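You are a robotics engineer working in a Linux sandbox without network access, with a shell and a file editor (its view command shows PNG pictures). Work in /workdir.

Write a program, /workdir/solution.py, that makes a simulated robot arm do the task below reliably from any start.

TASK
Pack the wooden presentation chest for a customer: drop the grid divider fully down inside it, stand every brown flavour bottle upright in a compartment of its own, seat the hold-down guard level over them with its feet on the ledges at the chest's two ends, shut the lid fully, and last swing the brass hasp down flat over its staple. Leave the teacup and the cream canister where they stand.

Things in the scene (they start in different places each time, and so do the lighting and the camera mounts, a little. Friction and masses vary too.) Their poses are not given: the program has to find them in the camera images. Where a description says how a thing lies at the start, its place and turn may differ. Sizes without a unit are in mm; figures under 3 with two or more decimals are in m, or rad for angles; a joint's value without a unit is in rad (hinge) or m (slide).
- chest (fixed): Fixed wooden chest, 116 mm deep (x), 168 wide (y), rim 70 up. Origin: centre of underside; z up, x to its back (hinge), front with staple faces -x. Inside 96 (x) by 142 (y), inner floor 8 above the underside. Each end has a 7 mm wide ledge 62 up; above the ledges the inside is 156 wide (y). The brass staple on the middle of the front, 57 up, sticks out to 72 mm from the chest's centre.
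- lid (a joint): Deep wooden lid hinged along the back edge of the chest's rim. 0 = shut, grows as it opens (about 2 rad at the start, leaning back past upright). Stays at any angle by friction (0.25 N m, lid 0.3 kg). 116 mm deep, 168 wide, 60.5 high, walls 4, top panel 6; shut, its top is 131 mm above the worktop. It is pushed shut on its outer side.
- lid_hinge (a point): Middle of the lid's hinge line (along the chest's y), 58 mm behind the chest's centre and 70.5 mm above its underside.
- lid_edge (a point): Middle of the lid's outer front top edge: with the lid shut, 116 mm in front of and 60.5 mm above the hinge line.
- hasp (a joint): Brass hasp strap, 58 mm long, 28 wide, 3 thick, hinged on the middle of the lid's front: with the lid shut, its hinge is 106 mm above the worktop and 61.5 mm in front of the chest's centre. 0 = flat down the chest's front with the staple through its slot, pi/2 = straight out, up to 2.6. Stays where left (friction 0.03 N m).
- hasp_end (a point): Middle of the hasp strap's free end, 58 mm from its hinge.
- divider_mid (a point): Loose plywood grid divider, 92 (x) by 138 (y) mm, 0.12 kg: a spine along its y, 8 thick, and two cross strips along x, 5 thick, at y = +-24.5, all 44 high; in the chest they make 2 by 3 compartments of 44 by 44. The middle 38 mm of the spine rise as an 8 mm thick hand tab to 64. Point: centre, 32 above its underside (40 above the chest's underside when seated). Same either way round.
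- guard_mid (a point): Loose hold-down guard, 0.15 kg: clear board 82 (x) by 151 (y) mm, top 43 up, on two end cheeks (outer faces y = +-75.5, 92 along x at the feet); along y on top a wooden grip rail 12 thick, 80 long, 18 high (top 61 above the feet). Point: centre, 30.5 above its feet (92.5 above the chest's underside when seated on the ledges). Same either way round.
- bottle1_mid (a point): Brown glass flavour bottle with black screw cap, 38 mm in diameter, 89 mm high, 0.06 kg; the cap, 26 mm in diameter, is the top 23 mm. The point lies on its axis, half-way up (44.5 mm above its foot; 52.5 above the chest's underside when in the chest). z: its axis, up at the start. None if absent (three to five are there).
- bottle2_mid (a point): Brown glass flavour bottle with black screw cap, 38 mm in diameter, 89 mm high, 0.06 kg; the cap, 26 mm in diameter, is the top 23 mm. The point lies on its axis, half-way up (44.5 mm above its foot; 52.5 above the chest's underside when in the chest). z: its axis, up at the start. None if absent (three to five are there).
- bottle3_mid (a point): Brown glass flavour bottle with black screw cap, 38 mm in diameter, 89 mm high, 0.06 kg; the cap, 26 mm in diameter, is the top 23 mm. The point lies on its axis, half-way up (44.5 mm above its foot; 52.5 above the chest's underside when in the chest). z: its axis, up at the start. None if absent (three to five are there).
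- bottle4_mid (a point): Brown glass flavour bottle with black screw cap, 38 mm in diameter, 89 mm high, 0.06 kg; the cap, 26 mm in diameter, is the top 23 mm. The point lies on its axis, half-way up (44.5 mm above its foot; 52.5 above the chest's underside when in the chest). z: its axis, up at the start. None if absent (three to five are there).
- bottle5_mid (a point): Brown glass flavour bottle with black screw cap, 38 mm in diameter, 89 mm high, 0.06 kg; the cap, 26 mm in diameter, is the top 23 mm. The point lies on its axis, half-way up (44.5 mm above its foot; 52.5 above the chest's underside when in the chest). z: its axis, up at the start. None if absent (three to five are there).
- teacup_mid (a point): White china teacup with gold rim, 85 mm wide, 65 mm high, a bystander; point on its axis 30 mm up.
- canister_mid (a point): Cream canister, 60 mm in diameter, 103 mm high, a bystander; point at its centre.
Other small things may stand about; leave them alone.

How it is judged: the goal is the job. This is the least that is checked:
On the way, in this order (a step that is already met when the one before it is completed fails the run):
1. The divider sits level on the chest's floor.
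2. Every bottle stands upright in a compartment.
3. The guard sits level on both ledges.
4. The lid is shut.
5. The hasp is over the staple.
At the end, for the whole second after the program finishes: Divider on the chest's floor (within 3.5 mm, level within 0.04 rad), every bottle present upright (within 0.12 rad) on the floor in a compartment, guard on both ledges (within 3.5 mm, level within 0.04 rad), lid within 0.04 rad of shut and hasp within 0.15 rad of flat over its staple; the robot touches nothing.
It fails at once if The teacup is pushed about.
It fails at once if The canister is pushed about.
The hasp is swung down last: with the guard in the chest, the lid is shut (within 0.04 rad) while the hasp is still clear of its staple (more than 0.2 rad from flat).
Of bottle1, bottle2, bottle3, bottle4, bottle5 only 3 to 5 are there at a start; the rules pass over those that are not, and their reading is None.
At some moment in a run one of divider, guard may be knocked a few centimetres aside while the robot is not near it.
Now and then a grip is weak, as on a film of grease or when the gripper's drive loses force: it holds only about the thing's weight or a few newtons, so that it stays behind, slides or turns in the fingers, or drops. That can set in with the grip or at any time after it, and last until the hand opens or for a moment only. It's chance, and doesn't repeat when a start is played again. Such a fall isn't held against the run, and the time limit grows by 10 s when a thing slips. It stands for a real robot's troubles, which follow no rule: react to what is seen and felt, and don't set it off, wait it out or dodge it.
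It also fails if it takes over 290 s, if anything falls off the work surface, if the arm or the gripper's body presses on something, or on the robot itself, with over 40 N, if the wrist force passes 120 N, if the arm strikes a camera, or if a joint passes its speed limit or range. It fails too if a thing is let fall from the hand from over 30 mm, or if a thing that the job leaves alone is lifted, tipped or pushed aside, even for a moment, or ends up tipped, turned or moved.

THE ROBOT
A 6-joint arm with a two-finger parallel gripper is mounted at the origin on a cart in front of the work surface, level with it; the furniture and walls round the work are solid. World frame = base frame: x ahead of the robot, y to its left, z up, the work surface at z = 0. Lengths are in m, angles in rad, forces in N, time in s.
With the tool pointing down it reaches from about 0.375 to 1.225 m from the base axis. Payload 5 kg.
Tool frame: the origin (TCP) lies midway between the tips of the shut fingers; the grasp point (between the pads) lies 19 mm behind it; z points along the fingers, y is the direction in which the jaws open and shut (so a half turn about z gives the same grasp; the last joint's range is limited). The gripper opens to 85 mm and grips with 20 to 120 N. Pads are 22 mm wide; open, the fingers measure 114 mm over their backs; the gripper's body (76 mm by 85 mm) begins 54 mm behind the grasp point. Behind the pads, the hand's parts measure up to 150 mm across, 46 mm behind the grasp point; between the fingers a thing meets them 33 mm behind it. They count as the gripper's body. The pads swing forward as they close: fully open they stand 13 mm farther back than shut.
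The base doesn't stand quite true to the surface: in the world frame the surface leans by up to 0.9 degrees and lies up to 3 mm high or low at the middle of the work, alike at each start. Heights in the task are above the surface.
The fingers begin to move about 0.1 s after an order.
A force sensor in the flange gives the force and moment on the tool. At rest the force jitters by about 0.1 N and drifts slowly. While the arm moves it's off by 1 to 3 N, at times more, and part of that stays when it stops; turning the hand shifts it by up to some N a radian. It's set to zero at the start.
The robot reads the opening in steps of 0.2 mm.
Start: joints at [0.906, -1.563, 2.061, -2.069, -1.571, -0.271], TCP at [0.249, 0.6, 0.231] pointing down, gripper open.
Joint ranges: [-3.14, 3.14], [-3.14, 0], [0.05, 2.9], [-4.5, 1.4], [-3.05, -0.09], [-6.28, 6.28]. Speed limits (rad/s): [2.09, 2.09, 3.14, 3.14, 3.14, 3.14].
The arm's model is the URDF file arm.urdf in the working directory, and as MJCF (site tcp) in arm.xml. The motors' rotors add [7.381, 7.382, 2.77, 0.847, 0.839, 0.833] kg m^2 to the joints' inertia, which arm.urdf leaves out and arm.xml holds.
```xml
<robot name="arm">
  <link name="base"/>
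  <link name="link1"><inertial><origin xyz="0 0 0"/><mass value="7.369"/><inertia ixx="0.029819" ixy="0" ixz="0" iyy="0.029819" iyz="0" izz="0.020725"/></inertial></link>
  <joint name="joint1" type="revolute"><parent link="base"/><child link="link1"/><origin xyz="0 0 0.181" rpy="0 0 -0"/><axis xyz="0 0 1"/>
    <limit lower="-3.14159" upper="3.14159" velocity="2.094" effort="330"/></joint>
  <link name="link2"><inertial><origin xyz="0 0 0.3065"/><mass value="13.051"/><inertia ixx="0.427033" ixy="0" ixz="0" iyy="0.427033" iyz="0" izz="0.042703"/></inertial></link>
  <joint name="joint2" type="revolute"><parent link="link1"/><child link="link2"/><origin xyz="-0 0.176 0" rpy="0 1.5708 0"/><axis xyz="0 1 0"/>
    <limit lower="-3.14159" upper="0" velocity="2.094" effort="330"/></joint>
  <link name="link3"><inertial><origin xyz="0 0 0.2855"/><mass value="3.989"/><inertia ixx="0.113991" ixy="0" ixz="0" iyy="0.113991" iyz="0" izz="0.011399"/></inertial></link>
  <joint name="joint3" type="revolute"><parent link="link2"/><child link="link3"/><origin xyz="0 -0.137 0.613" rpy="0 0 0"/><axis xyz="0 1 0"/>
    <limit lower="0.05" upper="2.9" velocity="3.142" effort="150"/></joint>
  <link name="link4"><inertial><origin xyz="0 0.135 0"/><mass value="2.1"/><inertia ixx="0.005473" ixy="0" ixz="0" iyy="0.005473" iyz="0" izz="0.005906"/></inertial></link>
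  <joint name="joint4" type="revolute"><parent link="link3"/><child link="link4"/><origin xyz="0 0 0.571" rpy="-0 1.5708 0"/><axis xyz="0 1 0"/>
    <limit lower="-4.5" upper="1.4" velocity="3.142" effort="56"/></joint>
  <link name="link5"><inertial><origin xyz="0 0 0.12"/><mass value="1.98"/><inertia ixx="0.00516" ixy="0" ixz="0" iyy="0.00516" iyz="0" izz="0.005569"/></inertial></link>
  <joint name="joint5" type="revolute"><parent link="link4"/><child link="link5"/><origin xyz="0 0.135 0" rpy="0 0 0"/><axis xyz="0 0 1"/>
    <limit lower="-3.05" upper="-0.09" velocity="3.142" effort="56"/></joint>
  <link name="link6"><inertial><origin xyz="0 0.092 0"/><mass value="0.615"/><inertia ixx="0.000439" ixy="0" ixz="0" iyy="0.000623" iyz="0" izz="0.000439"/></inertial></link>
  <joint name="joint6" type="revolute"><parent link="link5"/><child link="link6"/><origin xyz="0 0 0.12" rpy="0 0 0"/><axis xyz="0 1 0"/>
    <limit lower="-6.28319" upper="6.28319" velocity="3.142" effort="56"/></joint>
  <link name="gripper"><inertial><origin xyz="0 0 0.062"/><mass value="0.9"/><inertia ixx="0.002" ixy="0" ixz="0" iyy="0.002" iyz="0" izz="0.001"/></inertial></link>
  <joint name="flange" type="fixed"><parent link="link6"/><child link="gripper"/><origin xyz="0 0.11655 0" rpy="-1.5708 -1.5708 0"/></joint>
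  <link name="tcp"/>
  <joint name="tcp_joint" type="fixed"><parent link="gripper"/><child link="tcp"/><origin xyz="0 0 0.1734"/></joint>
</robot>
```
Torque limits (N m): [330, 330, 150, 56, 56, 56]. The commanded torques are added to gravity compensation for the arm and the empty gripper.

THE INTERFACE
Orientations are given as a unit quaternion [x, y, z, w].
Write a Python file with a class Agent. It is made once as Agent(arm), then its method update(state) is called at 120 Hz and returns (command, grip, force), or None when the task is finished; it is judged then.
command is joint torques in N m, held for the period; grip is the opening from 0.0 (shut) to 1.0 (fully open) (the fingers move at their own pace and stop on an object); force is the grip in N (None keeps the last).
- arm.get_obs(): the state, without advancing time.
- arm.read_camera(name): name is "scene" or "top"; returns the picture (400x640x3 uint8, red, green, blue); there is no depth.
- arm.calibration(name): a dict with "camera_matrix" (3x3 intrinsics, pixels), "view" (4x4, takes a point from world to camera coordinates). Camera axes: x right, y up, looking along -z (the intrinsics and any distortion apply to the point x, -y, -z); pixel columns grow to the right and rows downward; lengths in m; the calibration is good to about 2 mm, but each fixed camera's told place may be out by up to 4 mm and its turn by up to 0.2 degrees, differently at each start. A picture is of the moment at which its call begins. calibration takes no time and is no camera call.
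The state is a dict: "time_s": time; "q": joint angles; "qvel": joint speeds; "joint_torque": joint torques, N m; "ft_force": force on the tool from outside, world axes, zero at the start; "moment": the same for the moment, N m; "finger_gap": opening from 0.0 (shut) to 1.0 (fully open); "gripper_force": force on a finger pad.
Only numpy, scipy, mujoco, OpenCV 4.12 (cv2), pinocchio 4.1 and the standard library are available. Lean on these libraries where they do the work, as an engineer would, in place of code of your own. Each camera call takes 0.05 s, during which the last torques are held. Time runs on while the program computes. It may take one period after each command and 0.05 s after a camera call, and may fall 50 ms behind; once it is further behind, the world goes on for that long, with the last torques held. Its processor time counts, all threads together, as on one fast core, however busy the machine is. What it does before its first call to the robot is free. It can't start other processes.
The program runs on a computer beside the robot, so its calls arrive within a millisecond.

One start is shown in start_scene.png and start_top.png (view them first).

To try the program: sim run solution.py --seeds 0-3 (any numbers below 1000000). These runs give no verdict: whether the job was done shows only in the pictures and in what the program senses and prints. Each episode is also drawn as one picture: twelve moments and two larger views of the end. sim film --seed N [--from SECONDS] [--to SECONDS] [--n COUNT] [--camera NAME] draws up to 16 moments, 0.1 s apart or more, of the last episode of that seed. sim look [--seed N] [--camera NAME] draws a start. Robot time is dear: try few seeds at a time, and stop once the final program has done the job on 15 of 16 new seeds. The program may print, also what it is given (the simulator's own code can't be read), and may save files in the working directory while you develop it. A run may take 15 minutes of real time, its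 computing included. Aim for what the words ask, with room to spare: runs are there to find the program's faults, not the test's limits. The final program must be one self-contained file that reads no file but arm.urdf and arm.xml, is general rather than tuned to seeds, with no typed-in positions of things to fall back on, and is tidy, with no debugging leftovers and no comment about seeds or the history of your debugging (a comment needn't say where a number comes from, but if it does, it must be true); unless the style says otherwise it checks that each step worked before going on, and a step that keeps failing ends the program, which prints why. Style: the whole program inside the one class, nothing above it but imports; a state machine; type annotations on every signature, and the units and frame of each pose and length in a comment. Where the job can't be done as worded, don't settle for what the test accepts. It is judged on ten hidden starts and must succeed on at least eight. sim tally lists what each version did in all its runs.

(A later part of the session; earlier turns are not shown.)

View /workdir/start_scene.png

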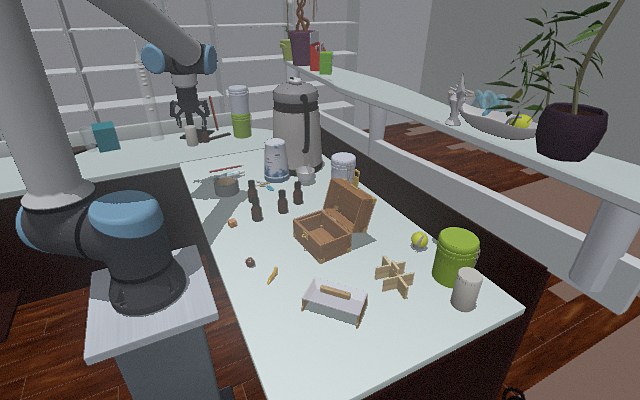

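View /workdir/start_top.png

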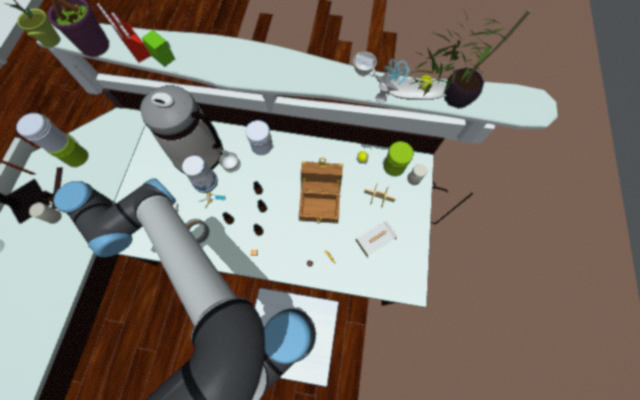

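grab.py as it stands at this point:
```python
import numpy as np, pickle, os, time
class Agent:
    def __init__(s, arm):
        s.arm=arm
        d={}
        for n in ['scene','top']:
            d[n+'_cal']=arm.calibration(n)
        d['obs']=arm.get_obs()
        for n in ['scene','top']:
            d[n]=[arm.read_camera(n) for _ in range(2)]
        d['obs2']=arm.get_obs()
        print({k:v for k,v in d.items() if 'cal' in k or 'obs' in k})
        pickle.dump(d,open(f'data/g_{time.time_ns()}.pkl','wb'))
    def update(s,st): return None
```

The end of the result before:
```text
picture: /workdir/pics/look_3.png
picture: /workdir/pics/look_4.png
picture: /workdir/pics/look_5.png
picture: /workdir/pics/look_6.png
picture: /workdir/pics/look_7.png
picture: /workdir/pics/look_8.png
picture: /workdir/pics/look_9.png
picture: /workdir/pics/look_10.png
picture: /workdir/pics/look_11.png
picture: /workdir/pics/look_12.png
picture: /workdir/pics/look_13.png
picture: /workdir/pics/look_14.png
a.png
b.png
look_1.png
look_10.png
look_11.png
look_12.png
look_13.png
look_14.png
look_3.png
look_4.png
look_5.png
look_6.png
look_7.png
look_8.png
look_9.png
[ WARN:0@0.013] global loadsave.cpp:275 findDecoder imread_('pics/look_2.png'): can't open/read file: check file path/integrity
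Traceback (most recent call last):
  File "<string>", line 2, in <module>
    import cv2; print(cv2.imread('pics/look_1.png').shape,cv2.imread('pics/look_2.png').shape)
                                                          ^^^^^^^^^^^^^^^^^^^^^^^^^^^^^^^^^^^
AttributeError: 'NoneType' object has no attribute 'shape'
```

```bash
cd /workdir; rm data/*; sed -i '/print(/d' grab.py; for s in $(seq 0 23); do sim run grab.py --seeds $s >/dev/null; mv data/g_*.pkl data/s$s.pkl; done; ls data; python3 -c "
import cv2,pickle,numpy as np
for name,sl,fx in [('top',np.s_[110:300,170:450],1.75),('scene',np.s_[140:350,190:500],1.6)]:
  for k in range(2):
    ims=[cv2.resize(pickle.load(open(f'data/s{s}.pkl','rb'))[name][0][sl][:,:,::-1],None,fx=fx,fy=fx,interpolation=cv2.INTER_CUBIC) for s in range(12*k,12*k+12)]
    cv2.imwrite(f'pics/m_{name}{k}.png',np.vstack([np.hstack(ims[i*4:i*4+4]) for i in range(3)]))
"
```

View /workdir/pics/m_top0.png

View /workdir/pics/m_scene0.png

View /workdir/pics/m_top1.png

View /workdir/pics/m_scene1.png

```text
s0.pkl
s1.pkl
s10.pkl
s11.pkl
s12.pkl
s13.pkl
s14.pkl
s15.pkl
s16.pkl
s17.pkl
s18.pkl
s19.pkl
s2.pkl
s20.pkl
s21.pkl
s22.pkl
s23.pkl
s3.pkl
s4.pkl
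s5.pkl
s6.pkl
s7.pkl
s8.pkl
s9.pkl
```

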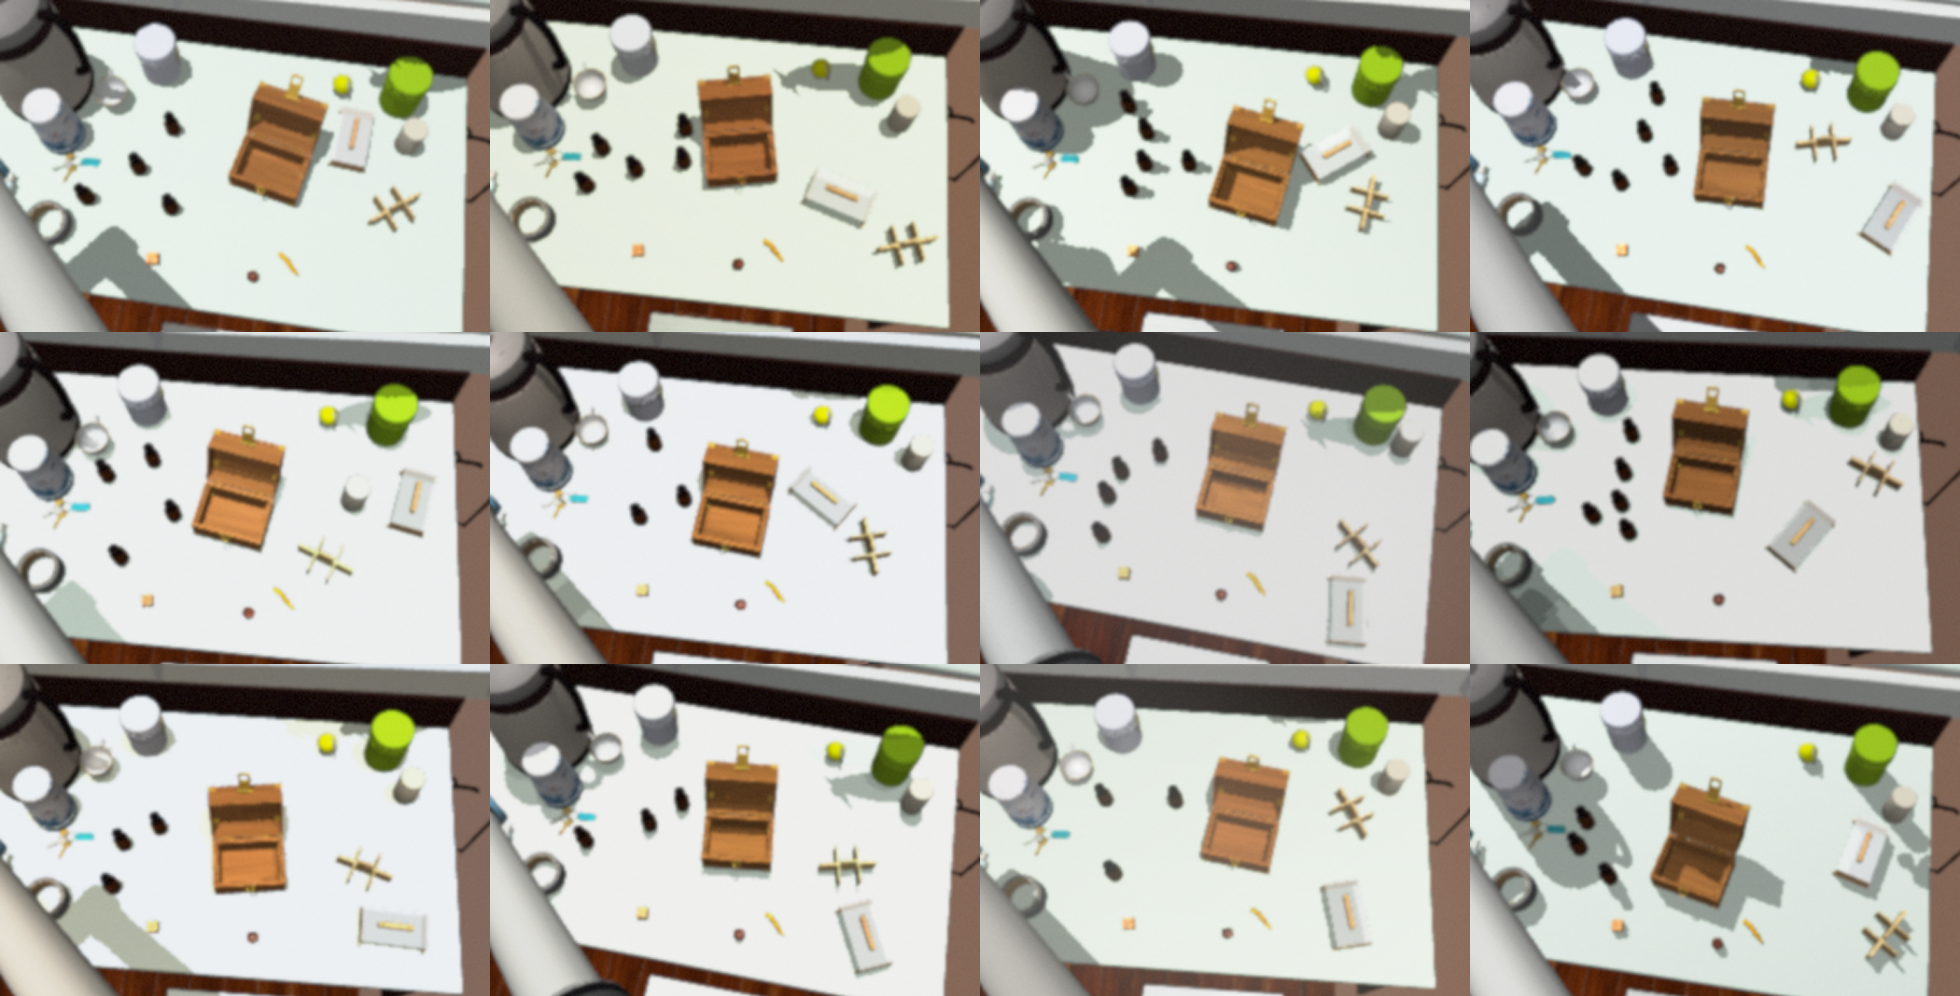

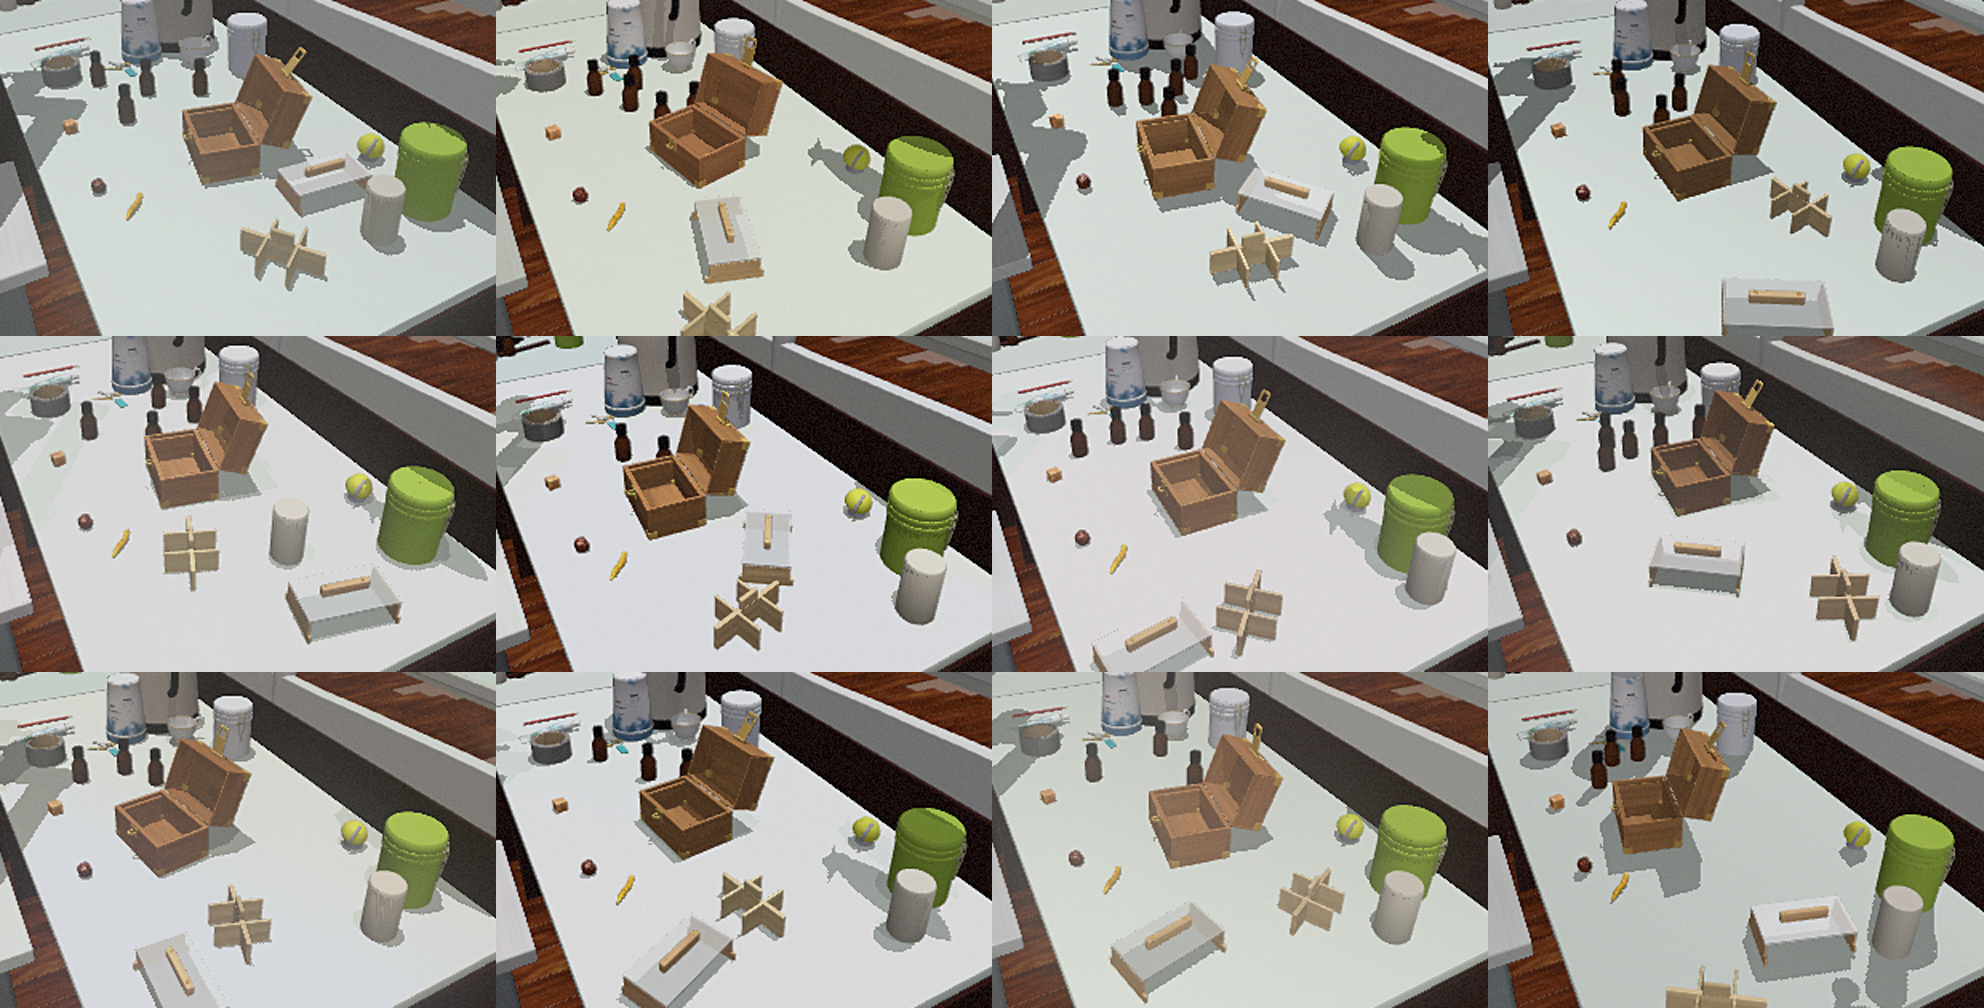

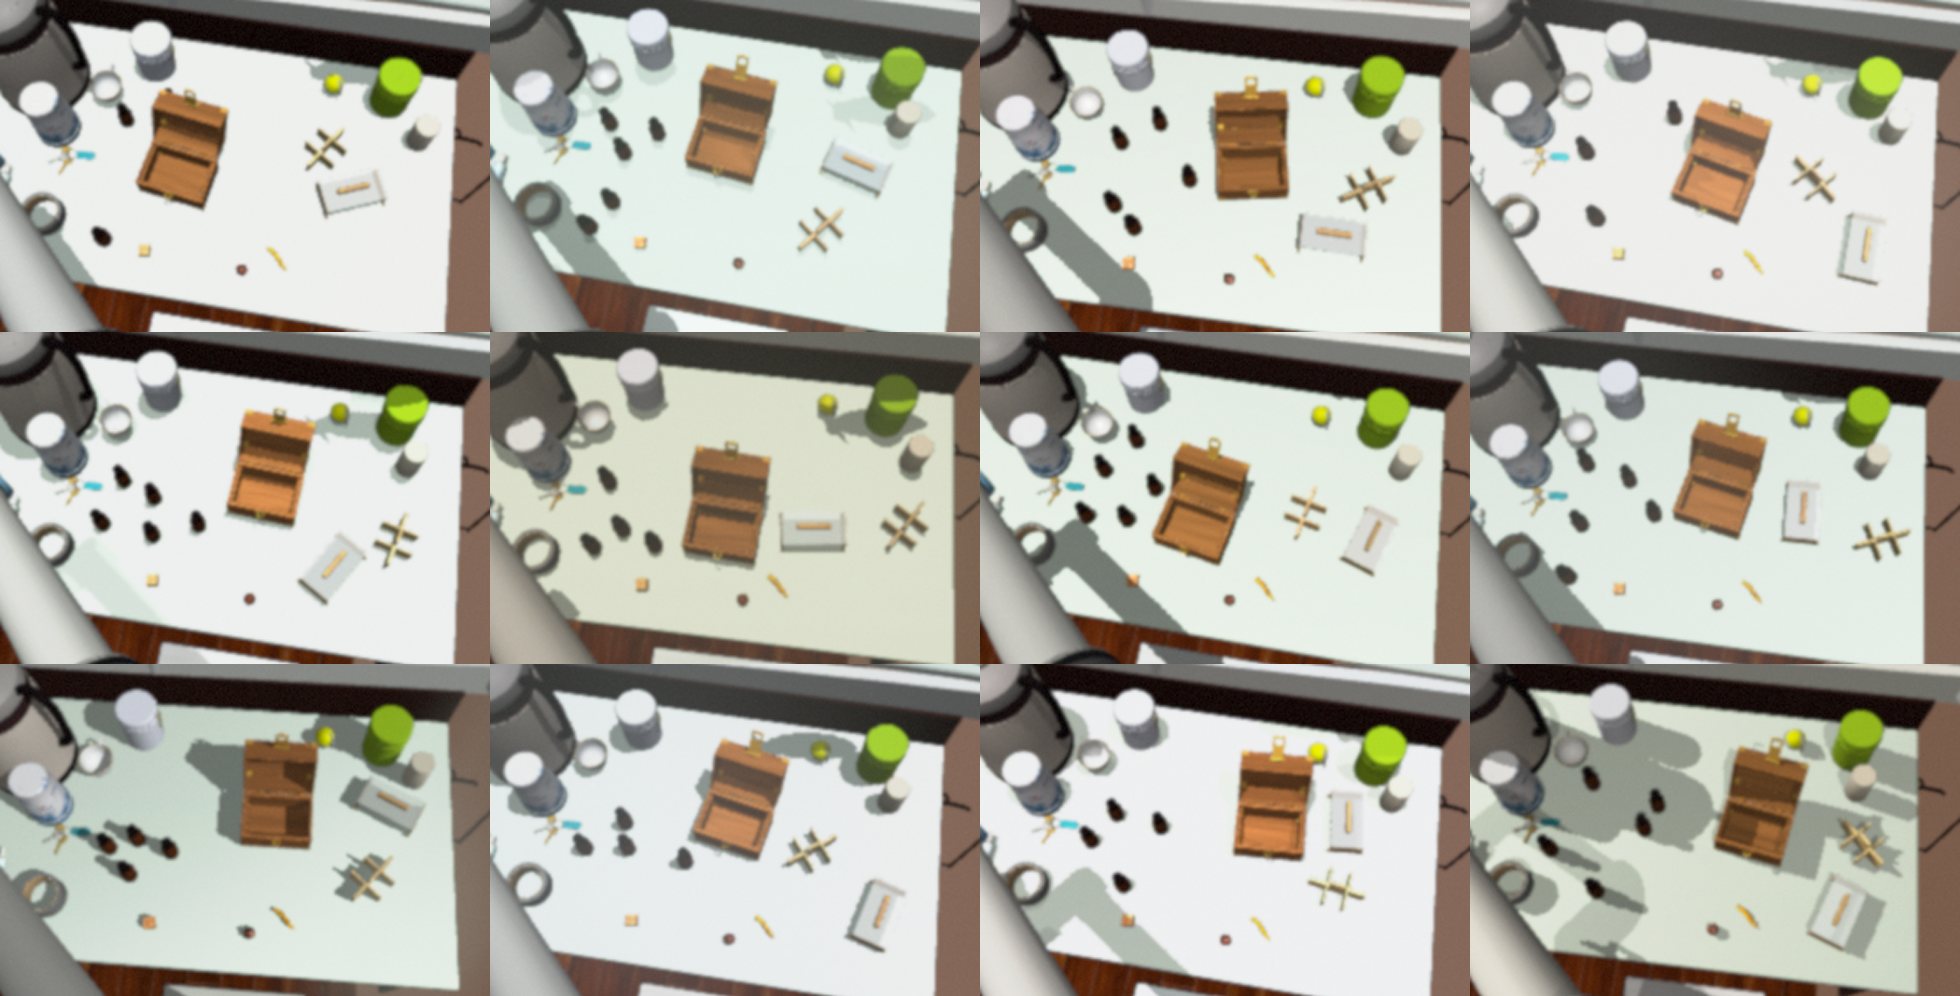

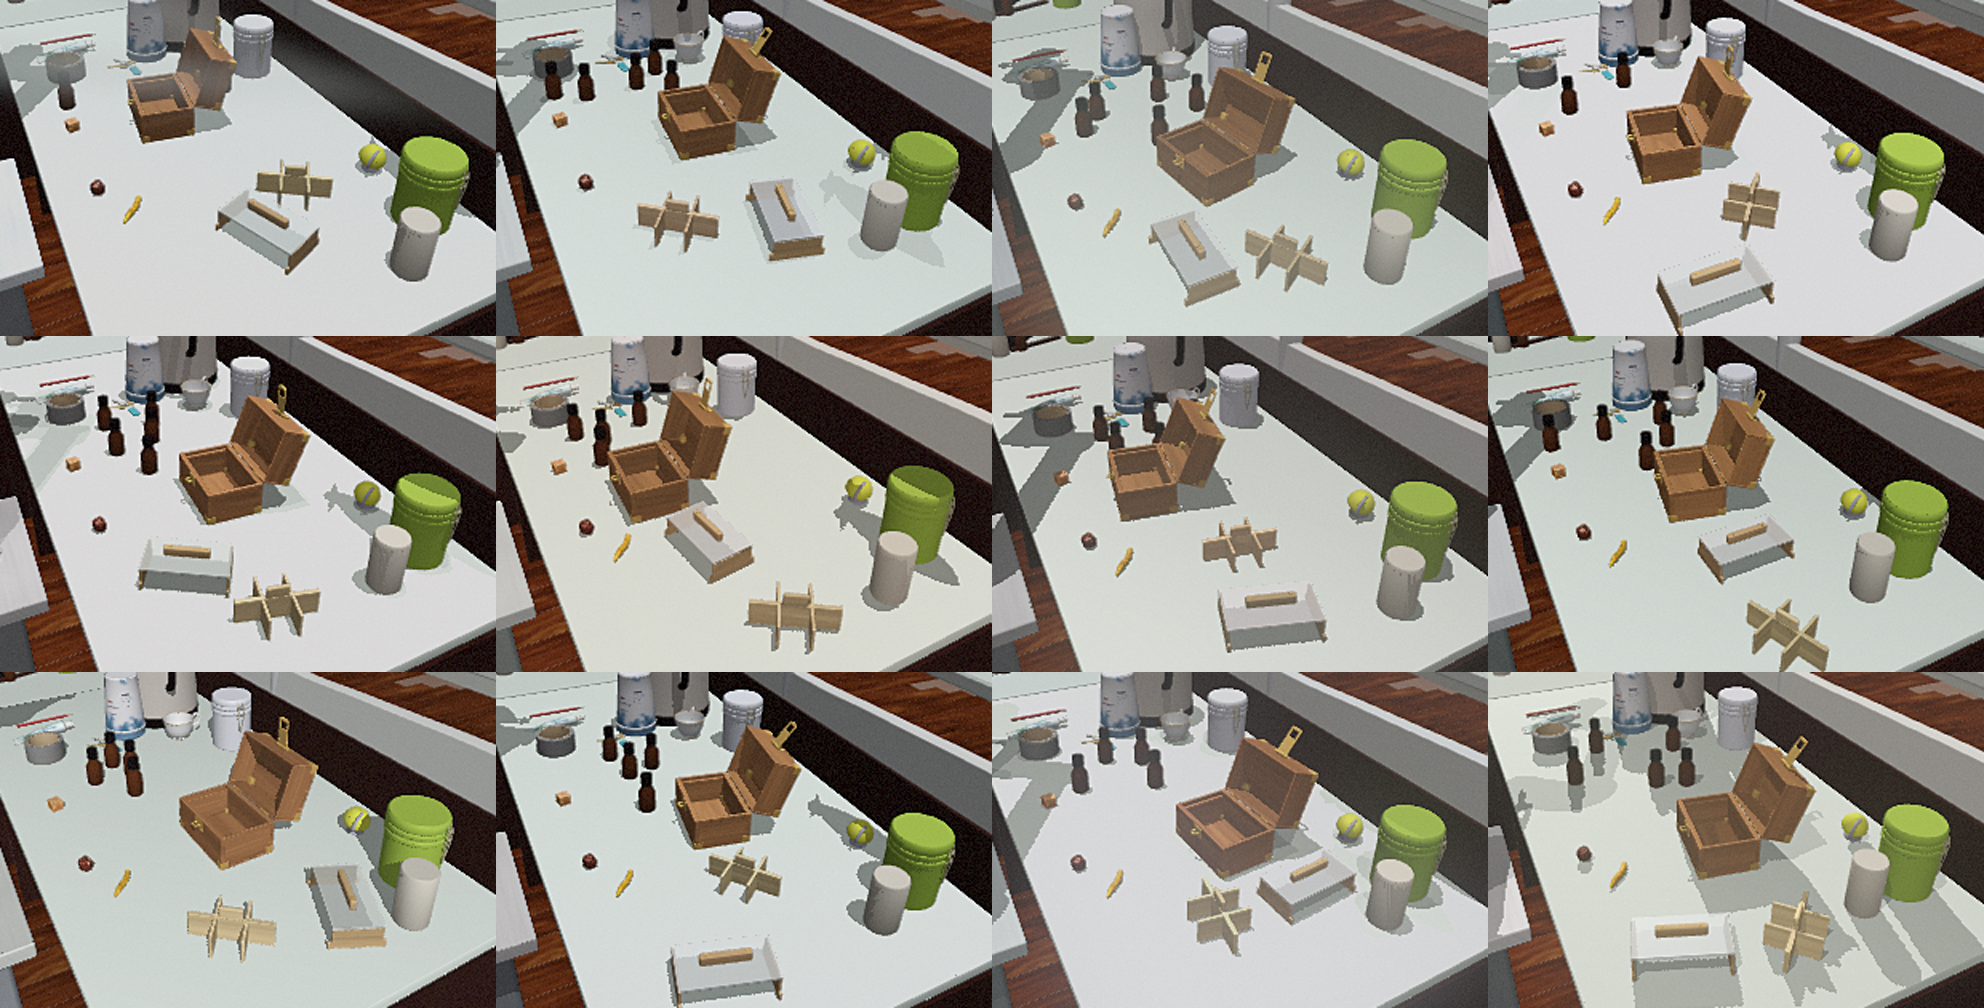

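```bash
cd /workdir; cat > common.py <<'E'
import cv2,pickle,numpy as np
def load(s): return pickle.load(open(f'data/s{s}.pkl','rb'))
def proj(cal,P):
    c=P@cal['view'][:3,:3].T+cal['view'][:3,3]; c=c*[1,-1,-1]
    u=c@cal['camera_matrix'].T; return u[...,:2]/u[...,2:]
def ortho(d,n,z=0,res=0.001):
    x=np.arange(1.1,0.2,-res); y=np.arange(0.75,-0.6,-res)
    P=np.stack(np.broadcast_arrays(x[:,None],y[None],z),-1)
    u=proj(d[n+'_cal'],P).astype(np.float32)
    im=cv2.remap(d[n][0][:,:,::-1].copy(),u[...,0],u[...,1],cv2.INTER_CUBIC)
    for xx in np.arange(0.3,1.1,.1): cv2.line(im,(0,int((1.1-xx)/res)),(2000,int((1.1-xx)/res)),(255,0,0)); cv2.putText(im,f'{xx:.1f}',(0,int((1.1-xx)/res)),0,.5,(0,0,255))
    for yy in np.arange(-.5,.75,.1): cv2.line(im,(int((.75-yy)/res),0),(int((.75-yy)/res),2000),(255,0,0)); cv2.putText(im,f'{yy:.1f}',(int((.75-yy)/res),15),0,.5,(0,0,255))
    return im
E
python3 -c "
from common import *
d=load(12)
for n in ['top','scene']: print(np.linalg.inv(d[n+'_cal']['view'])[:3,3])
cv2.imwrite('pics/a.png',np.vstack([ortho(d,'top'),ortho(d,'scene')]))
a=cv2.resize(d['top'][0][140:260,200:320,::-1],None,fx=8,fy=8,interpolation=cv2.INTER_CUBIC)
b=cv2.resize(d['scene'][0][130:250,240:360,::-1],None,fx=8,fy=8,interpolation=cv2.INTER_NEAREST)
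cv2.imwrite('pics/b.png',np.hstack([a,b]))
for s in range(6):
  d=load(s)
  print([np.std(d[n][0].astype(float)-d[n][1])/1.414 for n in ['top','scene']])
"
```

View /workdir/pics/a.png

View /workdir/pics/b.png

```text
[ 0.03251593 -0.09107518  1.39946244]
[ 0.11604633 -0.85199786  0.67576096]
[np.float64(1.320349812493013), np.float64(2.8230860535696527)]
[np.float64(1.360666112987941), np.float64(3.2624174550779563)]
[np.float64(1.3671229147883837), np.float64(3.467823079904954)]
[np.float64(1.3348956774233465), np.float64(3.612068811125117)]
[np.float64(1.3499338471236626), np.float64(2.9951869998437264)]
[np.float64(1.371538211888537), np.float64(3.5109239892796125)]
```

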